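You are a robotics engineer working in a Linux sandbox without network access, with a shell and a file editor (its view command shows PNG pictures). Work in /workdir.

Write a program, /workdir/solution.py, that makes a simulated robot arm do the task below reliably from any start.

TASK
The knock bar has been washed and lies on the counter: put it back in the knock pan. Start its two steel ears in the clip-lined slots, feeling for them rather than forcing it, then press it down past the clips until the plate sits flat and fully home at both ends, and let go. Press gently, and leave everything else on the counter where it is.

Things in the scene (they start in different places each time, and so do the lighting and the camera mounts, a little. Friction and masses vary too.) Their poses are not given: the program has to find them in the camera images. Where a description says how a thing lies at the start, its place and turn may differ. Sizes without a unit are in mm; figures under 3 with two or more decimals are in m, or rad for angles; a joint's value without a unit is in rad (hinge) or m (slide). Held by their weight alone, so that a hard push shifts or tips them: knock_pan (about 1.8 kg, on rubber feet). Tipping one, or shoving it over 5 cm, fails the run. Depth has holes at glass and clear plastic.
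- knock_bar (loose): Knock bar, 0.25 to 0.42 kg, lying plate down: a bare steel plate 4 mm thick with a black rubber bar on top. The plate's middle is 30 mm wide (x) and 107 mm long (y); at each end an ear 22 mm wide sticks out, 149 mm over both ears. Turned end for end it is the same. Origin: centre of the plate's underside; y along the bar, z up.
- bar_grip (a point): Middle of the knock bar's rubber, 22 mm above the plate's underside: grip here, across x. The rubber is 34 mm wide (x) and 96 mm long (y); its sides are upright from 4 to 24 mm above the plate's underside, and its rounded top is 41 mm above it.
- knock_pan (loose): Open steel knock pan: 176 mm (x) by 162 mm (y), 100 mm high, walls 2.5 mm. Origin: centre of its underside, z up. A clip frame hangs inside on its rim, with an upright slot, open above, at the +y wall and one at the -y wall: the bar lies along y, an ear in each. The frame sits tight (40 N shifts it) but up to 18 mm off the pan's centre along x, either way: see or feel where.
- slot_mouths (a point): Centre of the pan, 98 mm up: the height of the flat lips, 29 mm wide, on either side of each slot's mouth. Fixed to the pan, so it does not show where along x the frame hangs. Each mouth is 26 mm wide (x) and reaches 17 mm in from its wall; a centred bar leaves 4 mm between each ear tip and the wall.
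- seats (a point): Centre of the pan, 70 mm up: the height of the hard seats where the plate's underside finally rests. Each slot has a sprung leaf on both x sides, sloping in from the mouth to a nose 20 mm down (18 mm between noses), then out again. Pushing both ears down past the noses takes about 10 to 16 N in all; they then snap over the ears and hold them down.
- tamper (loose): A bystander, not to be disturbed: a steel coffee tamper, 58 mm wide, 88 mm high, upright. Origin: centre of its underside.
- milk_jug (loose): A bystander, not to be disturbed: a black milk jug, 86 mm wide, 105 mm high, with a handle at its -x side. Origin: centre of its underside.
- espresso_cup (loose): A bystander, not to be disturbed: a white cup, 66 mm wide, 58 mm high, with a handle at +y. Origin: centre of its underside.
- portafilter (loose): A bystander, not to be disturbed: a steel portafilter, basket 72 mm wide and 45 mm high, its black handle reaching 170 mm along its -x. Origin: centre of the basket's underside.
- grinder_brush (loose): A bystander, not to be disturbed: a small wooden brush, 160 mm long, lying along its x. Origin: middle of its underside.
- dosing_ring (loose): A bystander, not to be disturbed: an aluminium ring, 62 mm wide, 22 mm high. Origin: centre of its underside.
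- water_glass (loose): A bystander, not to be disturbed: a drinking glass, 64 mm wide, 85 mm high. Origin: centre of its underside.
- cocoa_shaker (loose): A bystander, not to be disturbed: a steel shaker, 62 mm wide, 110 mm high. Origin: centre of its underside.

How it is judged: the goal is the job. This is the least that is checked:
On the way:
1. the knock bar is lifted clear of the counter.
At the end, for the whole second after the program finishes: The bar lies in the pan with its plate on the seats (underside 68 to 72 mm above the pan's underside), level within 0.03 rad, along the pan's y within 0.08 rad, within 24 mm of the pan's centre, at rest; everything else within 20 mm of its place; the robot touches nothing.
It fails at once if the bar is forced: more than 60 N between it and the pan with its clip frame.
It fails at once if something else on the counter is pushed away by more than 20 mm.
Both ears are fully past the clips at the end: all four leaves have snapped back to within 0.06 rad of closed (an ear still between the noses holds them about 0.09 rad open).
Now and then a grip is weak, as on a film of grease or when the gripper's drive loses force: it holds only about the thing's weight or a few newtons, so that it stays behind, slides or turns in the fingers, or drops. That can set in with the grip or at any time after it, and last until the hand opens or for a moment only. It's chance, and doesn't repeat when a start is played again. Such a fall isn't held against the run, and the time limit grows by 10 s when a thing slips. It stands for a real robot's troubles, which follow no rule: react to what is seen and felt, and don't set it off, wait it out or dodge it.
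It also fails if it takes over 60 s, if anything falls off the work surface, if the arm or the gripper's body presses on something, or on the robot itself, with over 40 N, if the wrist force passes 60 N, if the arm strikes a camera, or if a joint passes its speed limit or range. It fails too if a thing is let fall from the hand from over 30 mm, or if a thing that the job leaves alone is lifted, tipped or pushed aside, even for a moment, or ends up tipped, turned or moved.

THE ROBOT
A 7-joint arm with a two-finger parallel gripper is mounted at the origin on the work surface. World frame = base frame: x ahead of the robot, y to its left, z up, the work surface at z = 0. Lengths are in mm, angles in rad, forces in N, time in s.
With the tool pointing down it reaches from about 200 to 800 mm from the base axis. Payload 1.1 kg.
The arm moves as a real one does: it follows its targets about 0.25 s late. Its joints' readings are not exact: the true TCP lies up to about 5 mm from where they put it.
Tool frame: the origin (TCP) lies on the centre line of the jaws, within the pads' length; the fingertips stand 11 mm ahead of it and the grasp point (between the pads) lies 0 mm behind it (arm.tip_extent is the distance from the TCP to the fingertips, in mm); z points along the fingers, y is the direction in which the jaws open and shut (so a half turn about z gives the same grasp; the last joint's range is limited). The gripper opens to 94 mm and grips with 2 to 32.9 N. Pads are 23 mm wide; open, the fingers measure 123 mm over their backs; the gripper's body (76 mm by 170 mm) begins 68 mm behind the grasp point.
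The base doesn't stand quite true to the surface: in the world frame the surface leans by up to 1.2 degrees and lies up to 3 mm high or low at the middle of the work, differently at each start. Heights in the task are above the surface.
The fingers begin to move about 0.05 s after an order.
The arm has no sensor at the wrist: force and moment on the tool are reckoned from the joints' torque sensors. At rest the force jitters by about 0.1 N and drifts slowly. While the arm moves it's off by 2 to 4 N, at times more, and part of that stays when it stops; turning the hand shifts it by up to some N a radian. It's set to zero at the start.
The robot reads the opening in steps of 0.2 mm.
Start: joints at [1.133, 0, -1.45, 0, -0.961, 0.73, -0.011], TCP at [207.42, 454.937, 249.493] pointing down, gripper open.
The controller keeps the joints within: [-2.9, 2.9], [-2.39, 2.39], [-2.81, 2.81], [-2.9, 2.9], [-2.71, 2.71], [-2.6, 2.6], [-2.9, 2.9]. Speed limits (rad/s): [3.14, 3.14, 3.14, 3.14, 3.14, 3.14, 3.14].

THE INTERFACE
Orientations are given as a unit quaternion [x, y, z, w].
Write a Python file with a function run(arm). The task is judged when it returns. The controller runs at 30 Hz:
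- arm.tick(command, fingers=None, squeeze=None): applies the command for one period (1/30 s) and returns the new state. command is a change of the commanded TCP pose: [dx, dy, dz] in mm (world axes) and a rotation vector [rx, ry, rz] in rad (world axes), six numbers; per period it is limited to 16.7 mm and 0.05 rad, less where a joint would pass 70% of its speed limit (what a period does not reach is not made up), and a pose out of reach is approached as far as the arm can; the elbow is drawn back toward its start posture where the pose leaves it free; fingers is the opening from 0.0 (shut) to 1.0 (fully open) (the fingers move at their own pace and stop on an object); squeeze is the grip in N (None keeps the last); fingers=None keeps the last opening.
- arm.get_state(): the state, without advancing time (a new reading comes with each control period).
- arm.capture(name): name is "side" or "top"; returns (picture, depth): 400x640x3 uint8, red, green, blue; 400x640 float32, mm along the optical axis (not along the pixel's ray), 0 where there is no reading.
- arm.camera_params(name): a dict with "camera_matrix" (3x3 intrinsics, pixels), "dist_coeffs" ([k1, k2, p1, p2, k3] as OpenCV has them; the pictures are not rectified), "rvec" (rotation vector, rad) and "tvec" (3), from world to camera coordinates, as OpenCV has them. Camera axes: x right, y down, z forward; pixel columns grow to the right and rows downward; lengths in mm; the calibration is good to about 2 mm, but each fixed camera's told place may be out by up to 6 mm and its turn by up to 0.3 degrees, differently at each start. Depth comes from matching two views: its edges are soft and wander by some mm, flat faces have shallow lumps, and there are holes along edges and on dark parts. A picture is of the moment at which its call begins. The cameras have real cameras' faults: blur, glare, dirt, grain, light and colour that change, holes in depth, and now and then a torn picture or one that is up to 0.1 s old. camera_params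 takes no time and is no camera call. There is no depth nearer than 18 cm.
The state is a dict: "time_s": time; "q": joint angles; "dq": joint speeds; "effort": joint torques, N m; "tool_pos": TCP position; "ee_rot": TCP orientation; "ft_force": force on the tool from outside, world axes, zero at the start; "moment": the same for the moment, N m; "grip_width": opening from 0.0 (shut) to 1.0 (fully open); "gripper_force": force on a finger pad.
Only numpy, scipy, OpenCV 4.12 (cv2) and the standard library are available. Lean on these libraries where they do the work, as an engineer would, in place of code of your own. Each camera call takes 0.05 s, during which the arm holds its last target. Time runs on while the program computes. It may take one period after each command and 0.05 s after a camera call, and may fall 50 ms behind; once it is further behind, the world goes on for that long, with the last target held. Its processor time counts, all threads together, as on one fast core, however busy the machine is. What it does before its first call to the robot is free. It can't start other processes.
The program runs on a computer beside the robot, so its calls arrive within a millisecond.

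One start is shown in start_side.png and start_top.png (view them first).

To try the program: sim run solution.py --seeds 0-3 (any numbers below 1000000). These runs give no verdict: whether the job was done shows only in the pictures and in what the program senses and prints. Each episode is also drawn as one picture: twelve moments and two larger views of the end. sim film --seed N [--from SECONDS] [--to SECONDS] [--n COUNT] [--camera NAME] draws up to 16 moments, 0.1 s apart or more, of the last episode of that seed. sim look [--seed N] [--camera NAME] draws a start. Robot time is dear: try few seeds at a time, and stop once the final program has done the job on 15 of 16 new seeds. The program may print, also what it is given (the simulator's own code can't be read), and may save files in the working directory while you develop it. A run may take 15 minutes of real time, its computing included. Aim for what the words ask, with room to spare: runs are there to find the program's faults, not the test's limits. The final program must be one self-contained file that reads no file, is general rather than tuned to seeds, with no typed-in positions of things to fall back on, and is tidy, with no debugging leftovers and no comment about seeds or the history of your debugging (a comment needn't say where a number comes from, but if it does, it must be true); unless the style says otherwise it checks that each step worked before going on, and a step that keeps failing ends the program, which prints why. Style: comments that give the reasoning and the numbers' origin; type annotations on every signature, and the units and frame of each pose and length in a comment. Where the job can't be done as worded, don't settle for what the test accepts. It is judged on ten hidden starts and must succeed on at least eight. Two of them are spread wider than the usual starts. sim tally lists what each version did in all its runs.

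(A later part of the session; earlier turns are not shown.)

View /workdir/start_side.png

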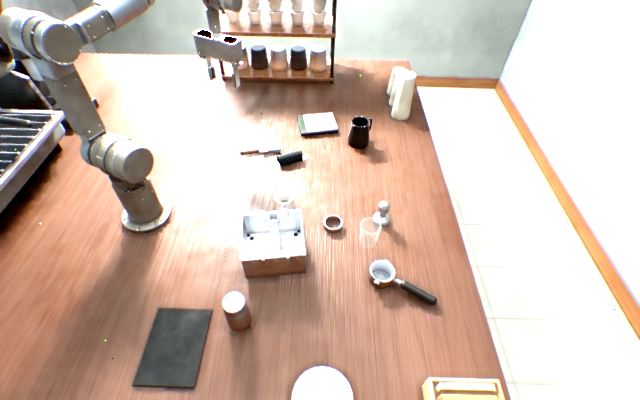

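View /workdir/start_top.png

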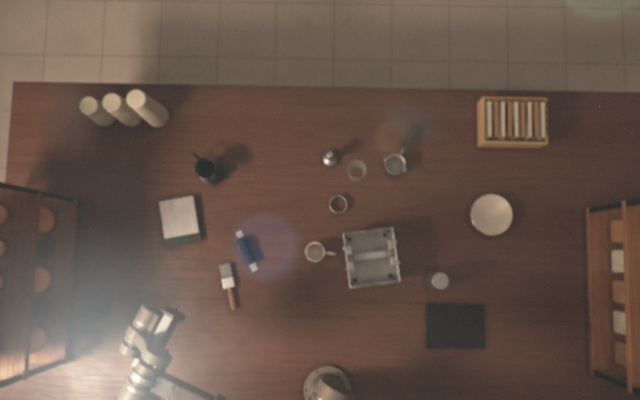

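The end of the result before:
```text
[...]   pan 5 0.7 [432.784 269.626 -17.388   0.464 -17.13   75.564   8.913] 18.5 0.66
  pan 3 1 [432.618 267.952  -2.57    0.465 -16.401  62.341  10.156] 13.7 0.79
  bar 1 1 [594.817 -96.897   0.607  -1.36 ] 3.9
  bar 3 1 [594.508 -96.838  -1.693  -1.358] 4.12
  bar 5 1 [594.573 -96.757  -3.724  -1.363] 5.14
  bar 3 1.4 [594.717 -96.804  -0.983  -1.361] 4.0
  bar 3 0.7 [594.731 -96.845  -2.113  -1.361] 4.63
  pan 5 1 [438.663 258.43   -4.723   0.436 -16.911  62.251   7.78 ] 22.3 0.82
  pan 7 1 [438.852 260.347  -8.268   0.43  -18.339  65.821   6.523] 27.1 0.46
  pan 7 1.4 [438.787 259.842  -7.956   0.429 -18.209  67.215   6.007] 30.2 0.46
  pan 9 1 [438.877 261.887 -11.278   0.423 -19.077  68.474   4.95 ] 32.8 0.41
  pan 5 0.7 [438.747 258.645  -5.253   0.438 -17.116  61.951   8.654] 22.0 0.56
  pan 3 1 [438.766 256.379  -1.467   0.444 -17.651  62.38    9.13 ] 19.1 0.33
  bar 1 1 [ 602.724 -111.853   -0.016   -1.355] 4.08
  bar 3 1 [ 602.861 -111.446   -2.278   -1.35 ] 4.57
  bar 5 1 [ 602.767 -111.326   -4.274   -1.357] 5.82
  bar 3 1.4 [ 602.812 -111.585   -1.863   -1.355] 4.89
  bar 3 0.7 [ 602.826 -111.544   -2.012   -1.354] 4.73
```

```bash
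cd /workdir; cat per.py > e1.py; cat >> e1.py <<'E'
import pickle,os
def run(arm):
    log=[];shots=[]
    def look(tag,n=5):
        d={'tag':tag,'state':arm.get_state()}
        for c in('top','side'): d[c+'_p']=arm.camera_params(c); d[c]=[arm.capture(c) for _ in range(n)]
        shots.append(d);return d
    d=look('start');cams=[Cam(d[c+'_p'],d[c]) for c in('top','side')];c=cams[0]
    Hp=hmap(c,85);P=min((match(Hp,pan_boxes(o),32,2,(96,89))[0],o) for o in(-12,0,12));B=match(hmap(c,30),BAR,22,0,(30,76))
    x=[*P[0][1:3],0,P[0][3],P[1]];w=Win(c,pan_boxes(0),rz(x[3]),np.array(x[:3]))
    pan,e=fit(lambda x:(w.render(pan_boxes(x[4],62,10),rz(x[3]),x[:3],3,1)-w.d)[w.ok],x,[1,1,1,.01,1])
    x=[*B[0][1:3],0,B[0][3]];w=Win(c,BAR,rz(x[3]),np.array(x[:3]))
    bar,e=fit(lambda x:(w.render(BAR,rz(x[3]),x[:3],1,1)-w.d)[w.ok],x,[1,1,1,.02])
    L=Rot.from_rotvec((cams[0].lean+cams[1].lean)/2)
    s=arm.get_state();cmd={'p':s['tool_pos'].copy(),'R':Rot.from_quat(s['ee_rot']),'tag':''}
    def tick(dp=np.zeros(3),dr=np.zeros(3),**k):
        s=arm.tick(np.r_[dp,dr],**k);cmd['p']=cmd['p']+dp;cmd['R']=Rot.from_rotvec(dr)*cmd['R'];log.append(dict(s,cmd=cmd['p'],tag=cmd['tag']));return s
    def wait(n,**k):
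        for _ in range(n): s=tick(**k)
        return s
    def go(p,yaw,T,tag):
        cmd['tag']=tag
        p=L.apply(np.array(p)-MID)+MID;R=L*Rot.from_rotvec([0,0,yaw])*Rot.from_rotvec([np.pi,0,0])
        dp=p-cmd['p'];dr=(R*cmd['R'].inv()).as_rotvec();n=int(T*30);u=np.diff((1-np.cos(np.linspace(0,np.pi,n+1)))/2)
        for k in u: tick(dp*k,dr*k)
        s=wait(18);print(tag,round(s['time_s'],1),(s['tool_pos']-p).round(2),(Rot.from_quat(s['ee_rot'])*R.inv()).as_rotvec().round(4),s['ft_force'].round(1),s['moment'].round(2),s['q'].round(2))
    def guard(v,F,n,tag):
        cmd['tag']=tag;f0=arm.get_state()['ft_force']
        for _ in range(n):
            s=tick(np.array([0,0,-v/30]))
            if s['ft_force'][2]-f0[2]>F:break
        s=wait(15);print(tag,L.inv().apply(s['tool_pos']-MID)+MID,s['ft_force']-f0)
    near=lambda a,b:b+(a-b+np.pi/2)%np.pi-np.pi/2
    yb=near(bar[3]+np.pi/2,-2.4);yp=near(pan[3]+np.pi/2,-2.0)
    tick(fingers=.75)
    go([*bar[:2],170],yb,2.5,'over');look('over',3);go([*bar[:2],25],yb,1.2,'down');guard(10,6,70,'table')
    cmd['tag']='up'
    for _ in range(10):tick(np.array([0,0,.9]))
    wait(10);s=wait(30,fingers=0,squeeze=32.9);print(s)
    go([*bar[:2],170],yb,1.2,'lift');look('lift')
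    S=np.r_[pan[:2],0]+rz(pan[3])@[pan[4],0,0]
    go(S+[0,0,170],yp,2.5,'carry');look('hi');go(S+[0,0,135],yp,.7,'hover');look('hover')
    ex=rz(pan[3])[:,0]
    go(S+ex*14+[0,0,130],yp,.7,'off');guard(8,6,90,'lip');look('lip')
    go(S+ex*14+[0,0,170],yp,.7,'end')
    pickle.dump((log,shots,pan,bar),open('data/e%d.pkl'%abs(d['top_p']['tvec'][0]*1000),'wb'))
E
sim run e1.py --seeds 0-1; ls pics data
```

```text
seed 0: stopped at 23.91 s: the program stopped with an error, or used up its computing time (23.91 s, 0.24 s of it while the program computed)
  peaks (forces smoothed over 0.04 s; joint_speed as a share of its limit): {'wrist_N': 18.65, 'joint_speed': 0.21}
  printed:
    Traceback (most recent call last):
      File "/workdir/e1.py", line 121, in run
        pickle.dump((log,shots,pan,bar),open('data/e%d.pkl'%abs(d['top_p']['tvec'][0]*1000),'wb'))
        ~~~~~~~~~~~^^^^^^^^^^^^^^^^^^^^^^^^^^^^^^^^^^^^^^^^^^^^^^^^^^^^^^^^^^^^^^^^^^^^^^^^^^^^^^^
    OSError: [Errno 27] File too large
    over 3.9 [-0.04  0.5   1.04] [ 0.001  -0.0016  0.0003] [-0.5 -0.1 -1.1] [ 0.05  0.11 -0.02] [ 0.16  0.5  -1.06  0.01 -0.75  0.83 -0.53]
    down 6.0 [ 0.77 -0.37  1.31] [ 0.0019 -0.0025 -0.0018] [ 1.6 -1.2 -0.6] [-0.17 -0.26  0.02] [ 0.16  0.61 -1.22  0.01 -0.66  0.65 -0.53]
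    table [656.86580208 119.95819957  15.30656991] [-7.28249116  1.78208563 16.64614755]
    {'time_s': 9.6083, 'q': array([ 0.16489088,  0.62492581, -1.22147228,  0.01188691, -0.66085222,
            0.6345565 , -0.52745504]), 'dq': array([ 0.00085393, -0.00013742,  0.00020946,  0.0003733 , -0.00060508,
            0.00056668, -0.00050725]), 'effort': array([  7.16943872, -28.31293971,  13.9885681 ,  -0.12963137,
            -0.93322578,   0.56390321,  -0.03995138]), 'tool_pos': array([657.3476326 , 118.95402434,  15.73656204]), 'ee_rot': array([-3.37773457e-01,  9.41210056e-01,  5.64488469e-03,  9.25814715e-04]), 'ft_force': array([1.6778591 , 0.63060329, 8.0249061 ]), 'moment': array([-0.05164276, -0.42697543,  0.0812512 ]), 'gripper_force': 29.19779822579244, 'grip_width': 0.3588635879974463}
    lift 11.4 [-0.28  0.7   0.33] [ 0.0007 -0.0002  0.0008] [ 0.1 -0.4 -2.6] [0.07 0.04 0.01] [ 0.16  0.5  -1.06  0.01 -0.76  0.83 -0.53]
    carry 15.0 [0.48 0.82 0.9 ] [ 0.0023 -0.0016  0.0001] [-0.5  0.5 -1.4] [0.13 0.11 0.  ] [-0.47  0.1  -1.52  0.01 -0.89  0.64 -1.54]
    hover 16.8 [0.12 0.04 1.04] [ 0.0014 -0.0012 -0.0004] [-0.9  1.  -0.9] [0.18 0.16 0.  ] [-0.47  0.12 -1.57  0.01 -0.87  0.59 -1.55]
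    off 18.6 [0.15 0.36 0.87] [ 0.0015 -0.001  -0.0001] [-0.1 -0.2 -0.3] [-0.01  0.01  0.  ] [-0.47  0.16 -1.54  0.01 -0.85  0.6  -1.55]
    lip [ 480.79272335 -234.02758788  106.88720458] [0.27569522 2.04544018 0.05417091]
    end 23.9 [0.25 0.74 0.42] [ 0.0018 -0.0005  0.0013] [-0.4 -0.7 -1.3] [-0.06  0.13 -0.04] [-0.47  0.14 -1.48  0.01 -0.88  0.65 -1.55]
seed 1: stopped at 23.69 s: the program stopped with an error, or used up its computing time (23.69 s, 0.33 s of it while the program computed)
  peaks (forces smoothed over 0.04 s; joint_speed as a share of its limit): {'wrist_N': 13.39, 'joint_speed': 0.3}
  printed:
    Traceback (most recent call last):
      File "/workdir/e1.py", line 121, in run
        pickle.dump((log,shots,pan,bar),open('data/e%d.pkl'%abs(d['top_p']['tvec'][0]*1000),'wb'))
        ~~~~~~~~~~~^^^^^^^^^^^^^^^^^^^^^^^^^^^^^^^^^^^^^^^^^^^^^^^^^^^^^^^^^^^^^^^^^^^^^^^^^^^^^^^
    OSError: [Errno 27] File too large
    over 4.0 [-0.01  0.69  1.05] [ 0.0004 -0.002   0.0005] [-2.2  2.4 -1.1] [ 0.06 -0.04 -0.17] [-0.17  0.34 -1.26 -0.   -0.81  0.75 -0.38]
    down 6.1 [0.46 0.1  1.24] [-0.0006 -0.0024  0.0003] [-3.9  0.1  0.9] [0.01 0.16 0.04] [-0.17  0.46 -1.42 -0.   -0.71  0.56 -0.38]
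    table [594.92837405 -96.94581303  14.41376092] [-2.57902706  1.29791088 12.1021067 ]
    {'time_s': 9.625, 'q': array([-0.171754  ,  0.4731027 , -1.43087812, -0.0029942 , -0.70662108,
            0.5487174 , -0.37446726]), 'dq': array([-0.00055279,  0.00040952,  0.00011302, -0.00146344, -0.00074369,
           -0.00053633, -0.00146038]), 'effort': array([-5.46596756e+00, -3.02497955e+01,  1.52915692e+01,  7.92582893e-01,
            1.79522130e-01,  2.03250656e-01, -7.66978251e-03]), 'tool_pos': array([594.88504129, -98.92371875,  11.45851722]), 'ee_rot': array([-0.10165371,  0.99477935,  0.0010242 , -0.00891745]), 'ft_force': array([-2.15512295, -3.65466724,  7.86463753]), 'moment': array([-1.02578452, -0.04785361,  0.02457224]), 'gripper_force': 34.02235776533189, 'grip_width': 0.3588635879974463}
    lift 11.4 [0.03 0.54 0.37] [ 0.0007 -0.0011 -0.    ] [-1.3  0.3 -4.8] [-0.01 -0.05 -0.  ] [-0.17  0.34 -1.26 -0.   -0.82  0.74 -0.38]
    carry 15.0 [-0.37 -0.22  0.28] [ 0.0011  0.0014 -0.0005] [ 2.   3.8 -3.7] [ 0.07 -0.09  0.21] [ 0.53  0.03 -1.59  0.01 -0.92  0.62 -1.5 ]
    hover 16.8 [0.33 0.39 1.05] [0.0018 0.0004 0.0002] [ 0.7  3.1 -2.9] [-0.02 -0.06  0.1 ] [ 0.53  0.05 -1.64  0.01 -0.9   0.57 -1.5 ]
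    off 18.6 [-0.27  1.09  0.85] [0.0017 0.0006 0.0017] [ 0.8  2.2 -3. ] [-0.03 -0.06  0.11] [ 0.53  0.09 -1.61  0.01 -0.88  0.58 -1.5 ]
    lip [432.28616001 267.44112416 109.35203334] [3.31006049 0.18843502 8.32017636]
    end 23.7 [0.06 0.25 0.39] [0.0006 0.0009 0.0014] [ 3.   3.8 -4.2] [ 0.12 -0.1   0.33] [ 0.53  0.07 -1.55  0.01 -0.91  0.64 -1.5 ]
seed 0 drawn, picture: /workdir/pics/film_6_0.png
seed 1 drawn, picture: /workdir/pics/film_6_1.png
2 run
data:
e11261.pkl
e13030.pkl
g0_-4952.pkl
g1_-23932.pkl
g2_-11261.pkl
g3_13030.pkl

pics:
a.png
b.png
film_6_0.png
film_6_1.png
look_1.png
side.png
top.png
```

View /workdir/pics/film_6_0.png

```bash
cd /workdir; ls -la data; cat > rec.py <<'E'
import pickle,numpy as np
np.set_printoptions(suppress=True,linewidth=170,precision=2)
for f in('e11261','e13030'):
    u=pickle._Unpickler(open(f'data/{f}.pkl','rb'))
    try:u.load()
    except Exception as e:print(e)
    L=[x for x in u.memo.values() if isinstance(x,list) and len(x)>300][0]
    sh=[x for x in u.memo.values() if isinstance(x,dict) and 'side' in x and 'tag' in x]
    print([s['tag'] for s in sh]);pickle.dump((L,sh),open(f'data/r{f}.pkl','wb'))
    for i,s in enumerate(L):
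        if s['tag'] in('table','up','lip') and i%3==0: print(s['tag'],round(s['time_s'],2),s['cmd'],s['tool_pos']-s['cmd'],s['ft_force'],s['moment'],round(s['grip_width']*94,1),round(s['gripper_force'],1))
E
python3 rec.py
```

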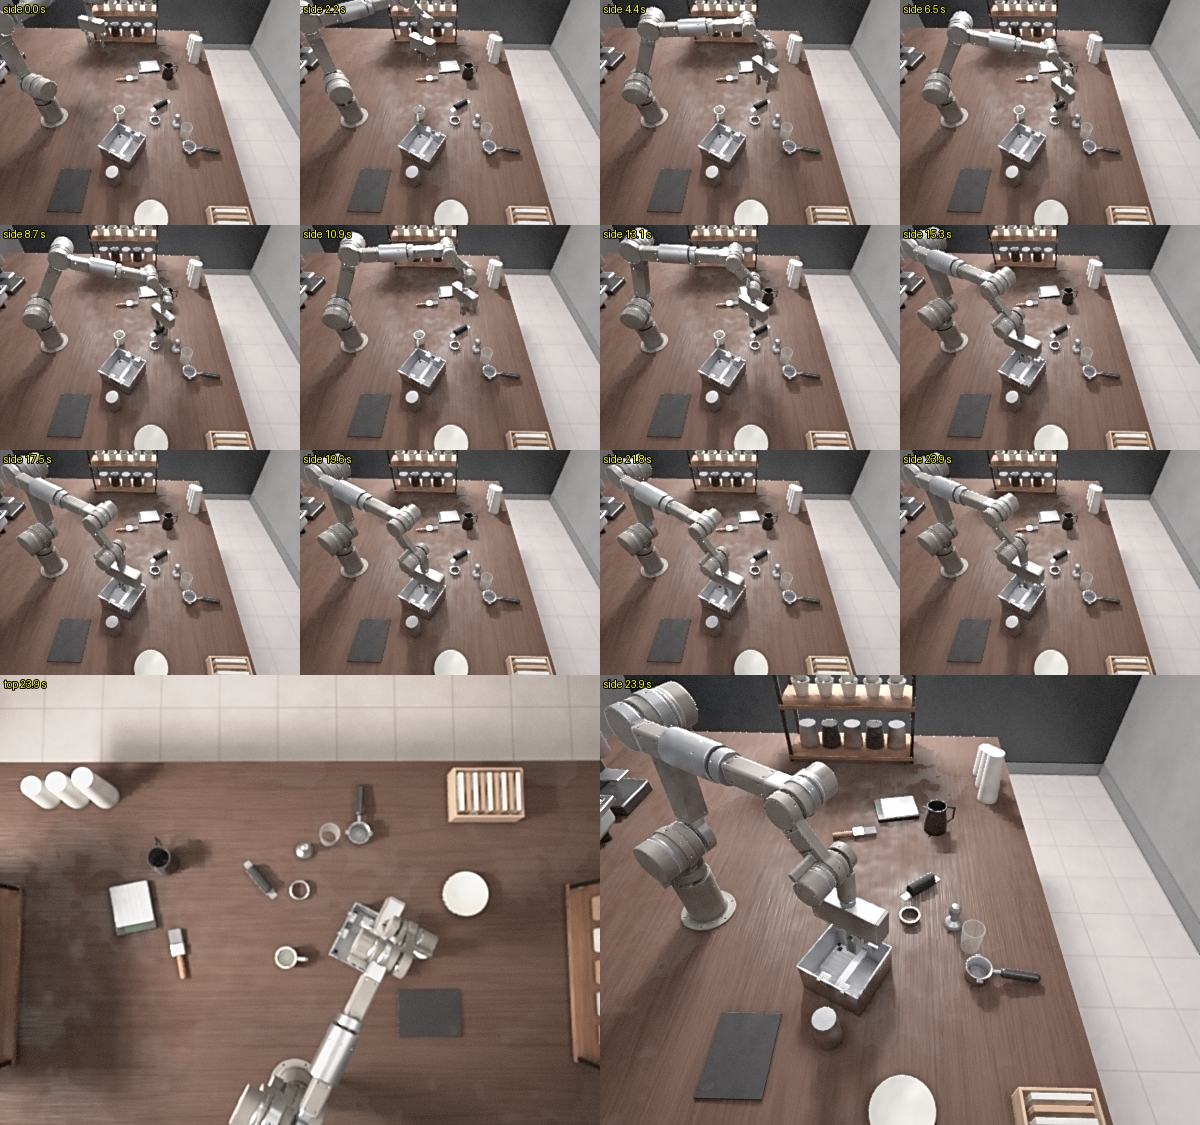

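```text
total 215096
drwxr-xr-x 2 agent agent     4096 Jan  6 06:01 .
drwxr-xr-x 4 agent agent     4096 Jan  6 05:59 ..
-rw-r--r-- 1 agent agent 67108864 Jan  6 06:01 e11261.pkl
-rw-r--r-- 1 agent agent 67108864 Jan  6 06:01 e13030.pkl
-rw-r--r-- 1 agent agent 21506638 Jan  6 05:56 g0_-4952.pkl
-rw-r--r-- 1 agent agent 21506638 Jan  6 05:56 g1_-23932.pkl
-rw-r--r-- 1 agent agent 21506638 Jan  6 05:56 g2_-11261.pkl
-rw-r--r-- 1 agent agent 21506638 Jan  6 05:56 g3_13030.pkl

['start', 'over', 'lift', 'hi']
table 6.08 [656.82 119.16  24.52] [0.7  0.34 2.13] [ 1.47 -0.42 -1.18] [-0.01 -0.24  0.06] 70.5 0.0
table 6.17 [656.82 119.16  23.52] [0.73 0.66 2.85] [ 1.68 -0.27 -1.27] [ 0.01 -0.26  0.07] 70.5 0.0
table 6.28 [656.82 119.16  22.52] [0.79 0.76 3.28] [ 1.91 -0.44 -1.57] [-0.02 -0.3   0.05] 70.5 0.0
table 6.38 [656.82 119.16  21.52] [0.87 0.78 3.54] [ 2.51 -0.07 -1.22] [ 0.02 -0.41  0.08] 70.5 0.0
table 6.47 [656.82 119.16  20.52] [0.29 0.67 3.14] [ 1.69  0.08 -0.62] [ 0.01 -0.3   0.08] 70.5 0.0
table 6.58 [656.82 119.16  19.52] [0.04 0.63 2.99] [ 1.55 -0.1  -0.67] [-0.   -0.25  0.06] 70.5 0.0
table 6.67 [656.82 119.16  18.52] [-0.03  0.62  3.05] [ 1.27  0.39 -0.39] [ 0.08 -0.21  0.06] 70.5 0.0
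table 6.78 [656.82 119.16  17.52] [-0.12  0.6   3.1 ] [ 1.08  0.47 -0.76] [ 0.12 -0.18  0.05] 70.5 0.0
table 6.88 [656.82 119.16  16.52] [-0.26  0.57  3.1 ] [ 0.66  0.99 -1.08] [ 0.22 -0.1   0.06] 70.5 0.0
table 6.97 [656.82 119.16  15.52] [-0.41  0.55  3.08] [ 0.52  0.87 -0.34] [ 0.15 -0.07  0.03] 70.5 0.0
table 7.08 [656.82 119.16  14.52] [-0.19  0.58  3.11] [ 0.46  0.54 -0.72] [ 0.13 -0.06  0.04] 70.5 0.0
table 7.17 [656.82 119.16  13.52] [0.   0.61 3.17] [ 0.42  0.92 -0.35] [ 0.14 -0.07  0.03] 70.5 0.0
table 7.28 [656.82 119.16  12.52] [0.05 0.62 3.41] [-0.16  0.9   2.81] [ 0.05 -0.01  0.02] 70.5 1.8
table 7.38 [656.82 119.16  11.52] [0.07 0.61 4.4 ] [-1.39  0.61  4.96] [-0.07  0.19 -0.03] 70.5 3.0
table 7.47 [656.82 119.16  10.85] [0.08 0.61 5.01] [-2.73  0.54 10.94] [-0.27  0.25 -0.07] 70.5 6.1
table 7.58 [656.82 119.16  10.85] [0.09 0.61 5.  ] [-4.02  0.62 13.61] [-0.37  0.41 -0.12] 70.4 7.3
table 7.67 [656.82 119.16  10.85] [0.1  0.61 4.99] [-4.96  0.56 15.07] [-0.42  0.56 -0.14] 70.4 8.1
table 7.78 [656.82 119.16  10.85] [0.1  0.62 4.98] [-5.5   0.64 15.92] [-0.44  0.66 -0.17] 70.4 8.5
table 7.88 [656.82 119.16  10.85] [0.11 0.61 4.98] [-5.72  0.63 15.94] [-0.45  0.66 -0.18] 70.4 8.6
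up 7.97 [656.82 119.16  11.75] [0.11 0.62 4.08] [-5.78  0.52 16.02] [-0.45  0.67 -0.18] 70.4 8.6
up 8.07 [656.82 119.16  14.45] [0.1  0.62 1.38] [-5.62  0.65 16.07] [-0.46  0.66 -0.16] 70.4 8.6
up 8.18 [656.82 119.16  17.15] [ 0.11  0.61 -1.31] [-5.64  0.62 16.08] [-0.45  0.66 -0.15] 70.4 8.6
up 8.28 [656.82 119.16  19.85] [ 0.11  0.61 -4.02] [-5.64  0.62 16.02] [-0.45  0.67 -0.18] 70.4 8.6
up 8.38 [656.82 119.16  19.85] [ 0.11  0.61 -4.02] [-5.66  0.59 15.92] [-0.48  0.66 -0.18] 70.4 8.6
up 8.47 [656.82 119.16  19.85] [ 0.09  0.6  -4.01] [-3.7   0.8  14.84] [-0.37  0.33 -0.1 ] 70.4 7.9
up 8.57 [656.82 119.16  19.85] [ 0.08  0.6  -4.  ] [-2.91  0.93 14.23] [-0.33  0.18 -0.06] 70.4 7.7
up 8.68 [656.82 119.16  19.85] [ 0.29  0.4  -4.02] [ 1.49 -4.77 10.95] [-1.27 -0.5  -0.11] 69.8 6.1
up 8.78 [656.82 119.16  19.85] [ 0.74 -0.32 -4.1 ] [ 5.37 -3.25  5.45] [-0.85 -1.1   0.08] 54.8 3.3
up 8.88 [656.82 119.16  19.85] [ 0.7  -0.38 -4.12] [ 4.95 -4.01  5.66] [-0.81 -1.02  0.08] 35.1 3.5
up 8.97 [656.82 119.16  19.85] [ 0.69 -0.38 -4.12] [ 4.63 -3.75  6.05] [-0.83 -0.97  0.08] 33.7 33.6
up 9.07 [656.82 119.16  19.85] [ 0.69 -0.38 -4.12] [ 4.57 -3.69  6.1 ] [-0.87 -0.96  0.08] 33.7 33.6
up 9.18 [656.82 119.16  19.85] [ 0.53 -0.2  -4.12] [1.59 0.85 8.12] [-0.02 -0.43  0.08] 33.7 29.5
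up 9.28 [656.82 119.16  19.85] [ 0.52 -0.2  -4.12] [1.63 0.77 8.15] [-0.05 -0.44  0.09] 33.7 29.2
up 9.38 [656.82 119.16  19.85] [ 0.54 -0.2  -4.11] [1.74 0.71 8.07] [-0.07 -0.43  0.1 ] 33.7 29.2
up 9.47 [656.82 119.16  19.85] [ 0.53 -0.19 -4.11] [1.73 0.71 8.05] [-0.05 -0.45  0.07] 33.7 29.2
up 9.57 [656.82 119.16  19.85] [ 0.53 -0.19 -4.11] [1.65 0.66 8.02] [-0.06 -0.44  0.07] 33.7 29.2
lip 18.68 [ 481.07 -235.58  126.55] [0.17 0.36 1.39] [ 0.04  0.06 -0.33] [-0.    0.02 -0.  ] 0.5 0.0
lip 18.77 [ 481.07 -235.58  125.75] [0.2  0.34 2.14] [-0.11  0.09 -0.53] [ 0.04  0.03 -0.01] 0.5 0.0
lip 18.88 [ 481.07 -235.58  124.95] [0.28 0.3  2.78] [ 0.09 -0.28 -0.49] [-0.04 -0.01 -0.  ] 0.5 0.0
lip 18.98 [ 481.07 -235.58  124.15] [0.39 0.24 3.31] [ 0.23 -0.58 -0.5 ] [-0.07 -0.04 -0.01] 0.5 0.0
lip 19.07 [ 481.07 -235.58  123.35] [0.52 0.18 3.82] [ 0.7  -0.83 -0.51] [-0.12 -0.1   0.  ] 0.5 0.0
lip 19.18 [ 481.07 -235.58  122.55] [ 1.07 -0.1   4.33] [ 0.21  0.28 -0.71] [ 0.04 -0.01  0.01] 0.5 0.0
lip 19.27 [ 481.07 -235.58  121.75] [ 1.63 -0.4   4.82] [ 0.42  0.42 -0.76] [ 0.08 -0.05  0.03] 0.5 0.0
lip 19.38 [ 481.07 -235.58  120.95] [ 2.14 -0.66  5.32] [-0.61  0.03 -1.42] [ 0.04  0.14 -0.01] 0.5 0.0
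lip 19.48 [ 481.07 -235.58  120.15] [ 1.69 -0.44  4.69] [ 0.18  0.48 -0.72] [ 0.1  -0.    0.02] 0.5 0.0
lip 19.57 [ 481.07 -235.58  119.35] [ 0.91 -0.04  3.72] [1.42 1.31 0.04] [ 0.22 -0.22  0.09] 0.5 0.0
lip 19.68 [ 481.07 -235.58  118.55] [0.57 0.15 3.24] [0.62 1.56 0.56] [ 0.24 -0.13  0.07] 0.5 0.0
lip 19.77 [ 481.07 -235.58  117.75] [0.41 0.22 3.02] [0.68 1.3  0.79] [ 0.19 -0.19  0.08] 0.5 0.0
lip 19.88 [ 481.07 -235.58  116.95] [0.31 0.26 2.89] [0.21 1.2  0.31] [ 0.19 -0.06  0.04] 0.5 0.0
lip 19.98 [ 481.07 -235.58  116.15] [0.25 0.3  2.82] [0.31 1.01 0.85] [ 0.12 -0.08  0.05] 0.5 0.0
lip 20.07 [ 481.07 -235.58  115.35] [0.22 0.31 2.79] [0.59 1.94 0.83] [ 0.3  -0.14  0.07] 0.5 0.0
lip 20.18 [ 481.07 -235.58  114.55] [0.21 0.33 2.77] [0.62 1.81 0.91] [ 0.29 -0.12  0.08] 0.5 0.0
lip 20.27 [ 481.07 -235.58  113.75] [0.19 0.32 2.74] [0.27 1.11 0.1 ] [ 0.2  -0.06  0.05] 0.5 0.0
lip 20.38 [ 481.07 -235.58  112.95] [0.18 0.33 2.74] [0.1  0.41 0.26] [ 0.07 -0.01  0.02] 0.5 0.0
lip 20.48 [ 481.07 -235.58  112.15] [0.18 0.33 2.73] [ 1.23  0.56 -0.02] [ 0.09 -0.21  0.05] 0.5 0.0
lip 20.57 [ 481.07 -235.58  111.35] [0.18 0.32 2.74] [ 1.17  0.53 -0.02] [ 0.07 -0.2   0.05] 0.5 0.0
lip 20.68 [ 481.07 -235.58  110.55] [0.18 0.33 2.72] [ 1.39  0.55 -0.45] [ 0.12 -0.23  0.05] 0.5 0.0
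lip 20.77 [ 481.07 -235.58  109.75] [0.18 0.32 2.73] [1.17 1.02 0.09] [ 0.17 -0.21  0.07] 0.5 0.0
lip 20.88 [ 481.07 -235.58  108.95] [0.18 0.33 2.73] [0.7  0.57 0.24] [ 0.12 -0.14  0.05] 0.5 0.0
lip 20.98 [ 481.07 -235.58  108.15] [0.18 0.31 2.73] [ 0.36  0.91 -0.17] [ 0.14 -0.08  0.05] 0.5 0.0
lip 21.07 [ 481.07 -235.58  107.35] [0.18 0.31 2.74] [0.33 0.73 0.05] [ 0.11 -0.07  0.02] 0.5 0.0
lip 21.18 [ 481.07 -235.58  106.55] [0.17 0.32 2.72] [-0.16  0.77  0.37] [0.13 0.   0.04] 0.5 0.0
lip 21.27 [ 481.07 -235.58  105.75] [0.18 0.32 2.73] [0.05 0.98 0.61] [ 0.13 -0.02  0.04] 0.5 0.0
lip 21.38 [ 481.07 -235.58  104.95] [0.17 0.31 2.74] [-0.23  1.17  1.19] [ 0.18 -0.01  0.05] 0.5 0.0
lip 21.48 [ 481.07 -235.58  104.15] [0.17 0.31 2.72] [-0.28  1.71  0.43] [0.27 0.03 0.06] 0.5 0.0
lip 21.57 [ 481.07 -235.58  103.35] [0.17 0.31 2.73] [ 0.24  1.62 -0.3 ] [ 0.27 -0.02  0.04] 0.5 0.0
lip 21.68 [ 481.07 -235.58  103.08] [0.17 0.32 2.19] [ 0.16  1.59 -0.98] [0.3  0.   0.06] 0.5 0.0
lip 21.77 [ 481.07 -235.58  103.08] [0.15 0.32 1.47] [ 0.44  1.98 -0.68] [ 0.36 -0.05  0.08] 0.5 0.0
lip 21.88 [ 481.07 -235.58  103.08] [0.14 0.33 1.08] [ 0.26  1.71 -0.45] [ 0.31 -0.04  0.07] 0.5 0.0
lip 21.98 [ 481.07 -235.58  103.08] [0.16 0.32 0.94] [ 0.22  1.9  -0.13] [ 0.33 -0.01  0.06] 0.5 0.0
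lip 22.07 [ 481.07 -235.58  103.08] [0.18 0.31 0.9 ] [ 0.17  1.92 -0.19] [ 0.34 -0.02  0.06] 0.5 0.0

['start', 'over', 'lift', 'hi']
table 6.16 [594.93 -97.09  21.08] [0.48 0.1  2.08] [-4.    0.2   0.86] [ 0.02  0.16 -0.  ] 70.5 0.0
table 6.26 [594.93 -97.09  20.08] [0.47 0.1  2.78] [-4.46  0.51  0.92] [ 0.04  0.18 -0.02] 70.5 0.0
table 6.36 [594.93 -97.09  19.08] [0.3  0.12 3.06] [-4.72  0.53  0.64] [ 0.03  0.17 -0.  ] 70.5 0.0
table 6.46 [594.93 -97.09  18.08] [0.06 0.16 3.1 ] [-4.51  0.69  0.66] [ 0.03  0.16 -0.01] 70.5 0.0
table 6.56 [594.93 -97.09  17.08] [-0.04  0.18  3.09] [-3.07  0.93  0.38] [ 0.02  0.12 -0.06] 70.5 0.0
table 6.66 [594.93 -97.09  16.08] [0.2  0.14 3.17] [-2.87  1.09  0.77] [ 0.05  0.13 -0.07] 70.5 0.0
table 6.76 [594.93 -97.09  15.08] [0.17 0.15 3.17] [-3.03  0.57  0.94] [ 0.01  0.13 -0.02] 70.5 0.0
table 6.86 [594.93 -97.09  14.08] [0.18 0.14 3.18] [-2.34  1.51  0.73] [ 0.04  0.11 -0.11] 70.5 0.0
table 6.96 [594.93 -97.09  13.08] [0.19 0.14 3.19] [-1.8   1.48  0.99] [ 0.05  0.13 -0.09] 70.5 0.0
table 7.06 [594.93 -97.09  12.08] [0.18 0.15 3.19] [-1.24  0.71  0.72] [ 0.04  0.1  -0.05] 70.5 0.0
table 7.16 [594.93 -97.09  11.08] [0.19 0.14 3.19] [-2.18  0.55  0.55] [ 0.04  0.11 -0.03] 70.5 0.0
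table 7.26 [594.93 -97.09  10.08] [0.19 0.15 3.21] [-2.44  0.32  0.68] [ 0.01  0.12 -0.02] 70.5 0.0
table 7.36 [594.93 -97.09   9.08] [0.19 0.15 3.2 ] [-2.82 -0.08  1.21] [0.   0.18 0.03] 70.5 0.0
table 7.46 [594.93 -97.09   8.08] [0.21 0.14 3.45] [-4.57  0.69  7.17] [-0.16  0.35 -0.03] 70.5 3.3
table 7.56 [594.93 -97.09   8.08] [0.2  0.14 3.44] [-5.2   0.81  7.58] [-0.13  0.51 -0.07] 70.5 3.3
table 7.66 [594.93 -97.09   8.08] [0.25 0.14 3.42] [-6.31  1.23 10.71] [-0.19  0.69 -0.11] 70.5 4.9
table 7.76 [594.93 -97.09   8.08] [0.24 0.13 3.4 ] [-6.41  1.46 13.09] [-0.24  0.73 -0.12] 70.5 6.0
table 7.86 [594.93 -97.09   8.08] [0.26 0.13 3.4 ] [-6.33  1.43 13.15] [-0.24  0.73 -0.1 ] 70.5 6.0
table 7.96 [594.93 -97.09   8.08] [0.25 0.13 3.41] [-6.44  1.39 13.04] [-0.26  0.75 -0.13] 70.5 6.0
up 8.06 [594.93 -97.09  10.78] [0.26 0.13 0.71] [-7.13  1.66 13.79] [-0.25  0.86 -0.15] 70.5 6.3
up 8.16 [594.93 -97.09  13.48] [ 0.25  0.13 -2.  ] [-6.96  1.73 13.67] [-0.24  0.87 -0.15] 70.5 6.3
up 8.26 [594.93 -97.09  16.18] [ 0.26  0.13 -4.7 ] [-7.05  1.56 13.72] [-0.24  0.87 -0.15] 70.5 6.3
up 8.36 [594.93 -97.09  17.08] [ 0.25  0.13 -5.6 ] [-6.61  1.37 13.43] [-0.25  0.81 -0.13] 70.5 6.1
up 8.46 [594.93 -97.09  17.08] [ 0.23  0.14 -5.58] [-4.51  1.04 11.75] [-0.26  0.36 -0.02] 70.5 5.3
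up 8.56 [594.93 -97.09  17.08] [ 0.22  0.14 -5.58] [-3.39  0.7  10.9 ] [-0.28  0.17  0.02] 70.5 4.9
up 8.66 [594.93 -97.09  17.08] [ 0.2   0.13 -5.59] [-2.97  0.7  10.56] [-0.28  0.09  0.03] 70.5 4.7
up 8.76 [594.93 -97.09  17.08] [ 0.19 -0.99 -5.59] [-1.26 -5.33  7.16] [-1.41 -0.26 -0.01] 60.8 3.2
up 8.86 [594.93 -97.09  17.08] [ 0.03 -1.82 -5.61] [-1.42 -6.11  7.25] [-1.4  -0.16 -0.02] 41.9 3.3
up 8.96 [594.93 -97.09  17.08] [-0.06 -1.83 -5.62] [-2.32 -3.56  7.7 ] [-1.   -0.07  0.02] 33.7 34.0
up 9.06 [594.93 -97.09  17.08] [-0.06 -1.83 -5.62] [-2.29 -3.62  7.79] [-1.01 -0.05  0.01] 33.7 34.0
up 9.16 [594.93 -97.09  17.08] [-0.04 -1.82 -5.62] [-2.17 -3.68  7.83] [-1.01 -0.04  0.02] 33.7 34.0
up 9.26 [594.93 -97.09  17.08] [-0.05 -1.83 -5.62] [-2.22 -3.62  7.86] [-1.01 -0.06  0.01] 33.7 34.0
up 9.36 [594.93 -97.09  17.08] [-0.05 -1.83 -5.62] [-2.22 -3.67  7.75] [-1.   -0.05  0.  ] 33.7 34.0
up 9.46 [594.93 -97.09  17.08] [-0.04 -1.82 -5.61] [-2.14 -3.68  7.65] [-1.02 -0.06  0.01] 33.7 34.0
up 9.56 [594.93 -97.09  17.08] [-0.04 -1.82 -5.61] [-2.09 -3.66  7.86] [-1.   -0.05  0.  ] 33.7 34.0
lip 18.66 [433.07 266.44 130.37] [-0.28  1.1   1.12] [ 0.93  2.22 -2.89] [-0.03 -0.06  0.11] 33.7 32.8
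lip 18.76 [433.07 266.44 129.57] [-0.26  1.12  1.89] [ 1.    2.   -3.03] [-0.04 -0.08  0.11] 33.7 32.8
lip 18.86 [433.07 266.44 128.77] [-0.18  1.16  2.57] [ 1.04  1.96 -2.84] [-0.05 -0.07  0.12] 33.7 32.8
lip 18.96 [433.07 266.44 127.97] [-0.07  1.23  3.15] [ 1.27  1.51 -2.79] [-0.07 -0.07  0.12] 33.7 32.8
lip 19.06 [433.07 266.44 127.17] [0.07 1.3  3.68] [ 1.17  1.42 -3.01] [-0.06 -0.08  0.14] 33.7 32.8
lip 19.16 [433.07 266.44 126.37] [0.36 1.47 4.2 ] [ 0.88  1.39 -2.86] [-0.08 -0.08  0.11] 33.7 32.8
lip 19.26 [433.07 266.44 125.57] [0.98 2.03 4.72] [ 1.59  1.45 -2.73] [-0.08 -0.09  0.17] 33.7 32.8
lip 19.36 [433.07 266.44 124.77] [1.36 2.52 5.23] [ 2.43  1.9  -3.25] [-0.04 -0.1   0.24] 33.7 32.8
lip 19.46 [433.07 266.44 123.97] [1.55 2.1  4.99] [ 2.53  1.37 -3.09] [-0.05 -0.13  0.22] 33.7 32.8
lip 19.56 [433.07 266.44 123.17] [0.86 1.17 3.93] [ 2.18  1.59 -3.36] [-0.05 -0.1   0.22] 33.7 32.8
lip 19.66 [433.07 266.44 122.37] [0.51 0.81 3.3 ] [ 1.56  2.41 -3.16] [-0.01 -0.07  0.17] 33.7 32.8
lip 19.76 [433.07 266.44 121.57] [0.34 0.71 3.05] [ 1.    2.08 -3.72] [ 0.03 -0.05  0.11] 33.7 32.8
lip 19.86 [433.07 266.44 120.77] [0.26 0.65 2.92] [ 1.26  1.42 -4.09] [ 0.05 -0.08  0.12] 33.7 32.8
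lip 19.96 [433.07 266.44 119.97] [0.2  0.62 2.85] [ 1.28  1.76 -3.62] [ 0.01 -0.06  0.13] 33.7 32.8
lip 20.06 [433.07 266.44 119.17] [0.16 0.6  2.79] [ 0.82  1.71 -3.94] [ 0.05 -0.04  0.1 ] 33.7 32.8
lip 20.16 [433.07 266.44 118.37] [0.13 0.58 2.76] [ 1.34  2.26 -4.09] [ 0.05 -0.05  0.14] 33.7 32.8
lip 20.26 [433.07 266.44 117.57] [0.13 0.57 2.75] [ 0.93  1.79 -4.39] [ 0.08 -0.06  0.1 ] 33.7 32.8
lip 20.36 [433.07 266.44 116.77] [0.13 0.56 2.74] [ 0.71  2.42 -4.79] [ 0.12 -0.05  0.11] 33.7 32.8
lip 20.46 [433.07 266.44 115.97] [0.12 0.56 2.72] [ 1.59  2.2  -4.83] [ 0.11 -0.07  0.16] 33.7 32.8
lip 20.56 [433.07 266.44 115.17] [0.11 0.56 2.72] [ 1.9   1.9  -4.22] [ 0.06 -0.09  0.2 ] 33.7 32.8
lip 20.66 [433.07 266.44 114.37] [0.11 0.56 2.72] [ 2.1   0.98 -3.66] [-0.01 -0.08  0.21] 33.7 32.8
lip 20.76 [433.07 266.44 113.57] [0.11 0.56 2.72] [ 1.25  0.92 -2.87] [-0.08 -0.07  0.12] 33.7 32.8
lip 20.86 [433.07 266.44 112.77] [0.11 0.56 2.73] [ 1.41  1.05 -3.66] [-0.   -0.08  0.14] 33.7 32.8
lip 20.96 [433.07 266.44 111.97] [0.12 0.55 2.72] [ 1.57  1.55 -3.53] [ 0.01 -0.09  0.16] 33.7 32.8
lip 21.06 [433.07 266.44 111.17] [0.11 0.55 2.72] [ 1.69  1.05 -3.18] [-0.02 -0.09  0.15] 33.7 32.8
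lip 21.16 [433.07 266.44 110.37] [0.2  0.6  2.98] [ 1.85  0.66 -1.52] [0.05 0.01 0.21] 33.7 32.8
lip 21.26 [433.07 266.44 109.57] [0.39 0.72 3.39] [1.79 0.78 0.04] [0.15 0.13 0.23] 33.7 32.8
lip 21.36 [433.07 266.44 108.77] [0.55 0.81 3.72] [1.31 0.46 2.31] [0.17 0.24 0.24] 33.7 32.8
lip 21.46 [433.07 266.44 108.51] [1.02 1.06 3.48] [1.91 1.01 4.1 ] [0.23 0.15 0.23] 33.7 32.9
lip 21.56 [433.07 266.44 108.51] [1.29 1.14 2.78] [2.74 1.26 4.81] [0.22 0.06 0.22] 33.7 32.9
lip 21.66 [433.07 266.44 108.51] [1.4  1.02 2.06] [3.03 1.45 4.58] [ 0.32 -0.05  0.11] 33.7 32.9
lip 21.76 [433.07 266.44 108.51] [1.4  0.93 1.67] [3.57 1.95 5.01] [ 0.4  -0.12  0.13] 33.7 32.9
lip 21.86 [433.07 266.44 108.51] [1.36 0.89 1.47] [4.07 2.53 5.34] [ 0.43 -0.18  0.11] 33.7 32.9
```

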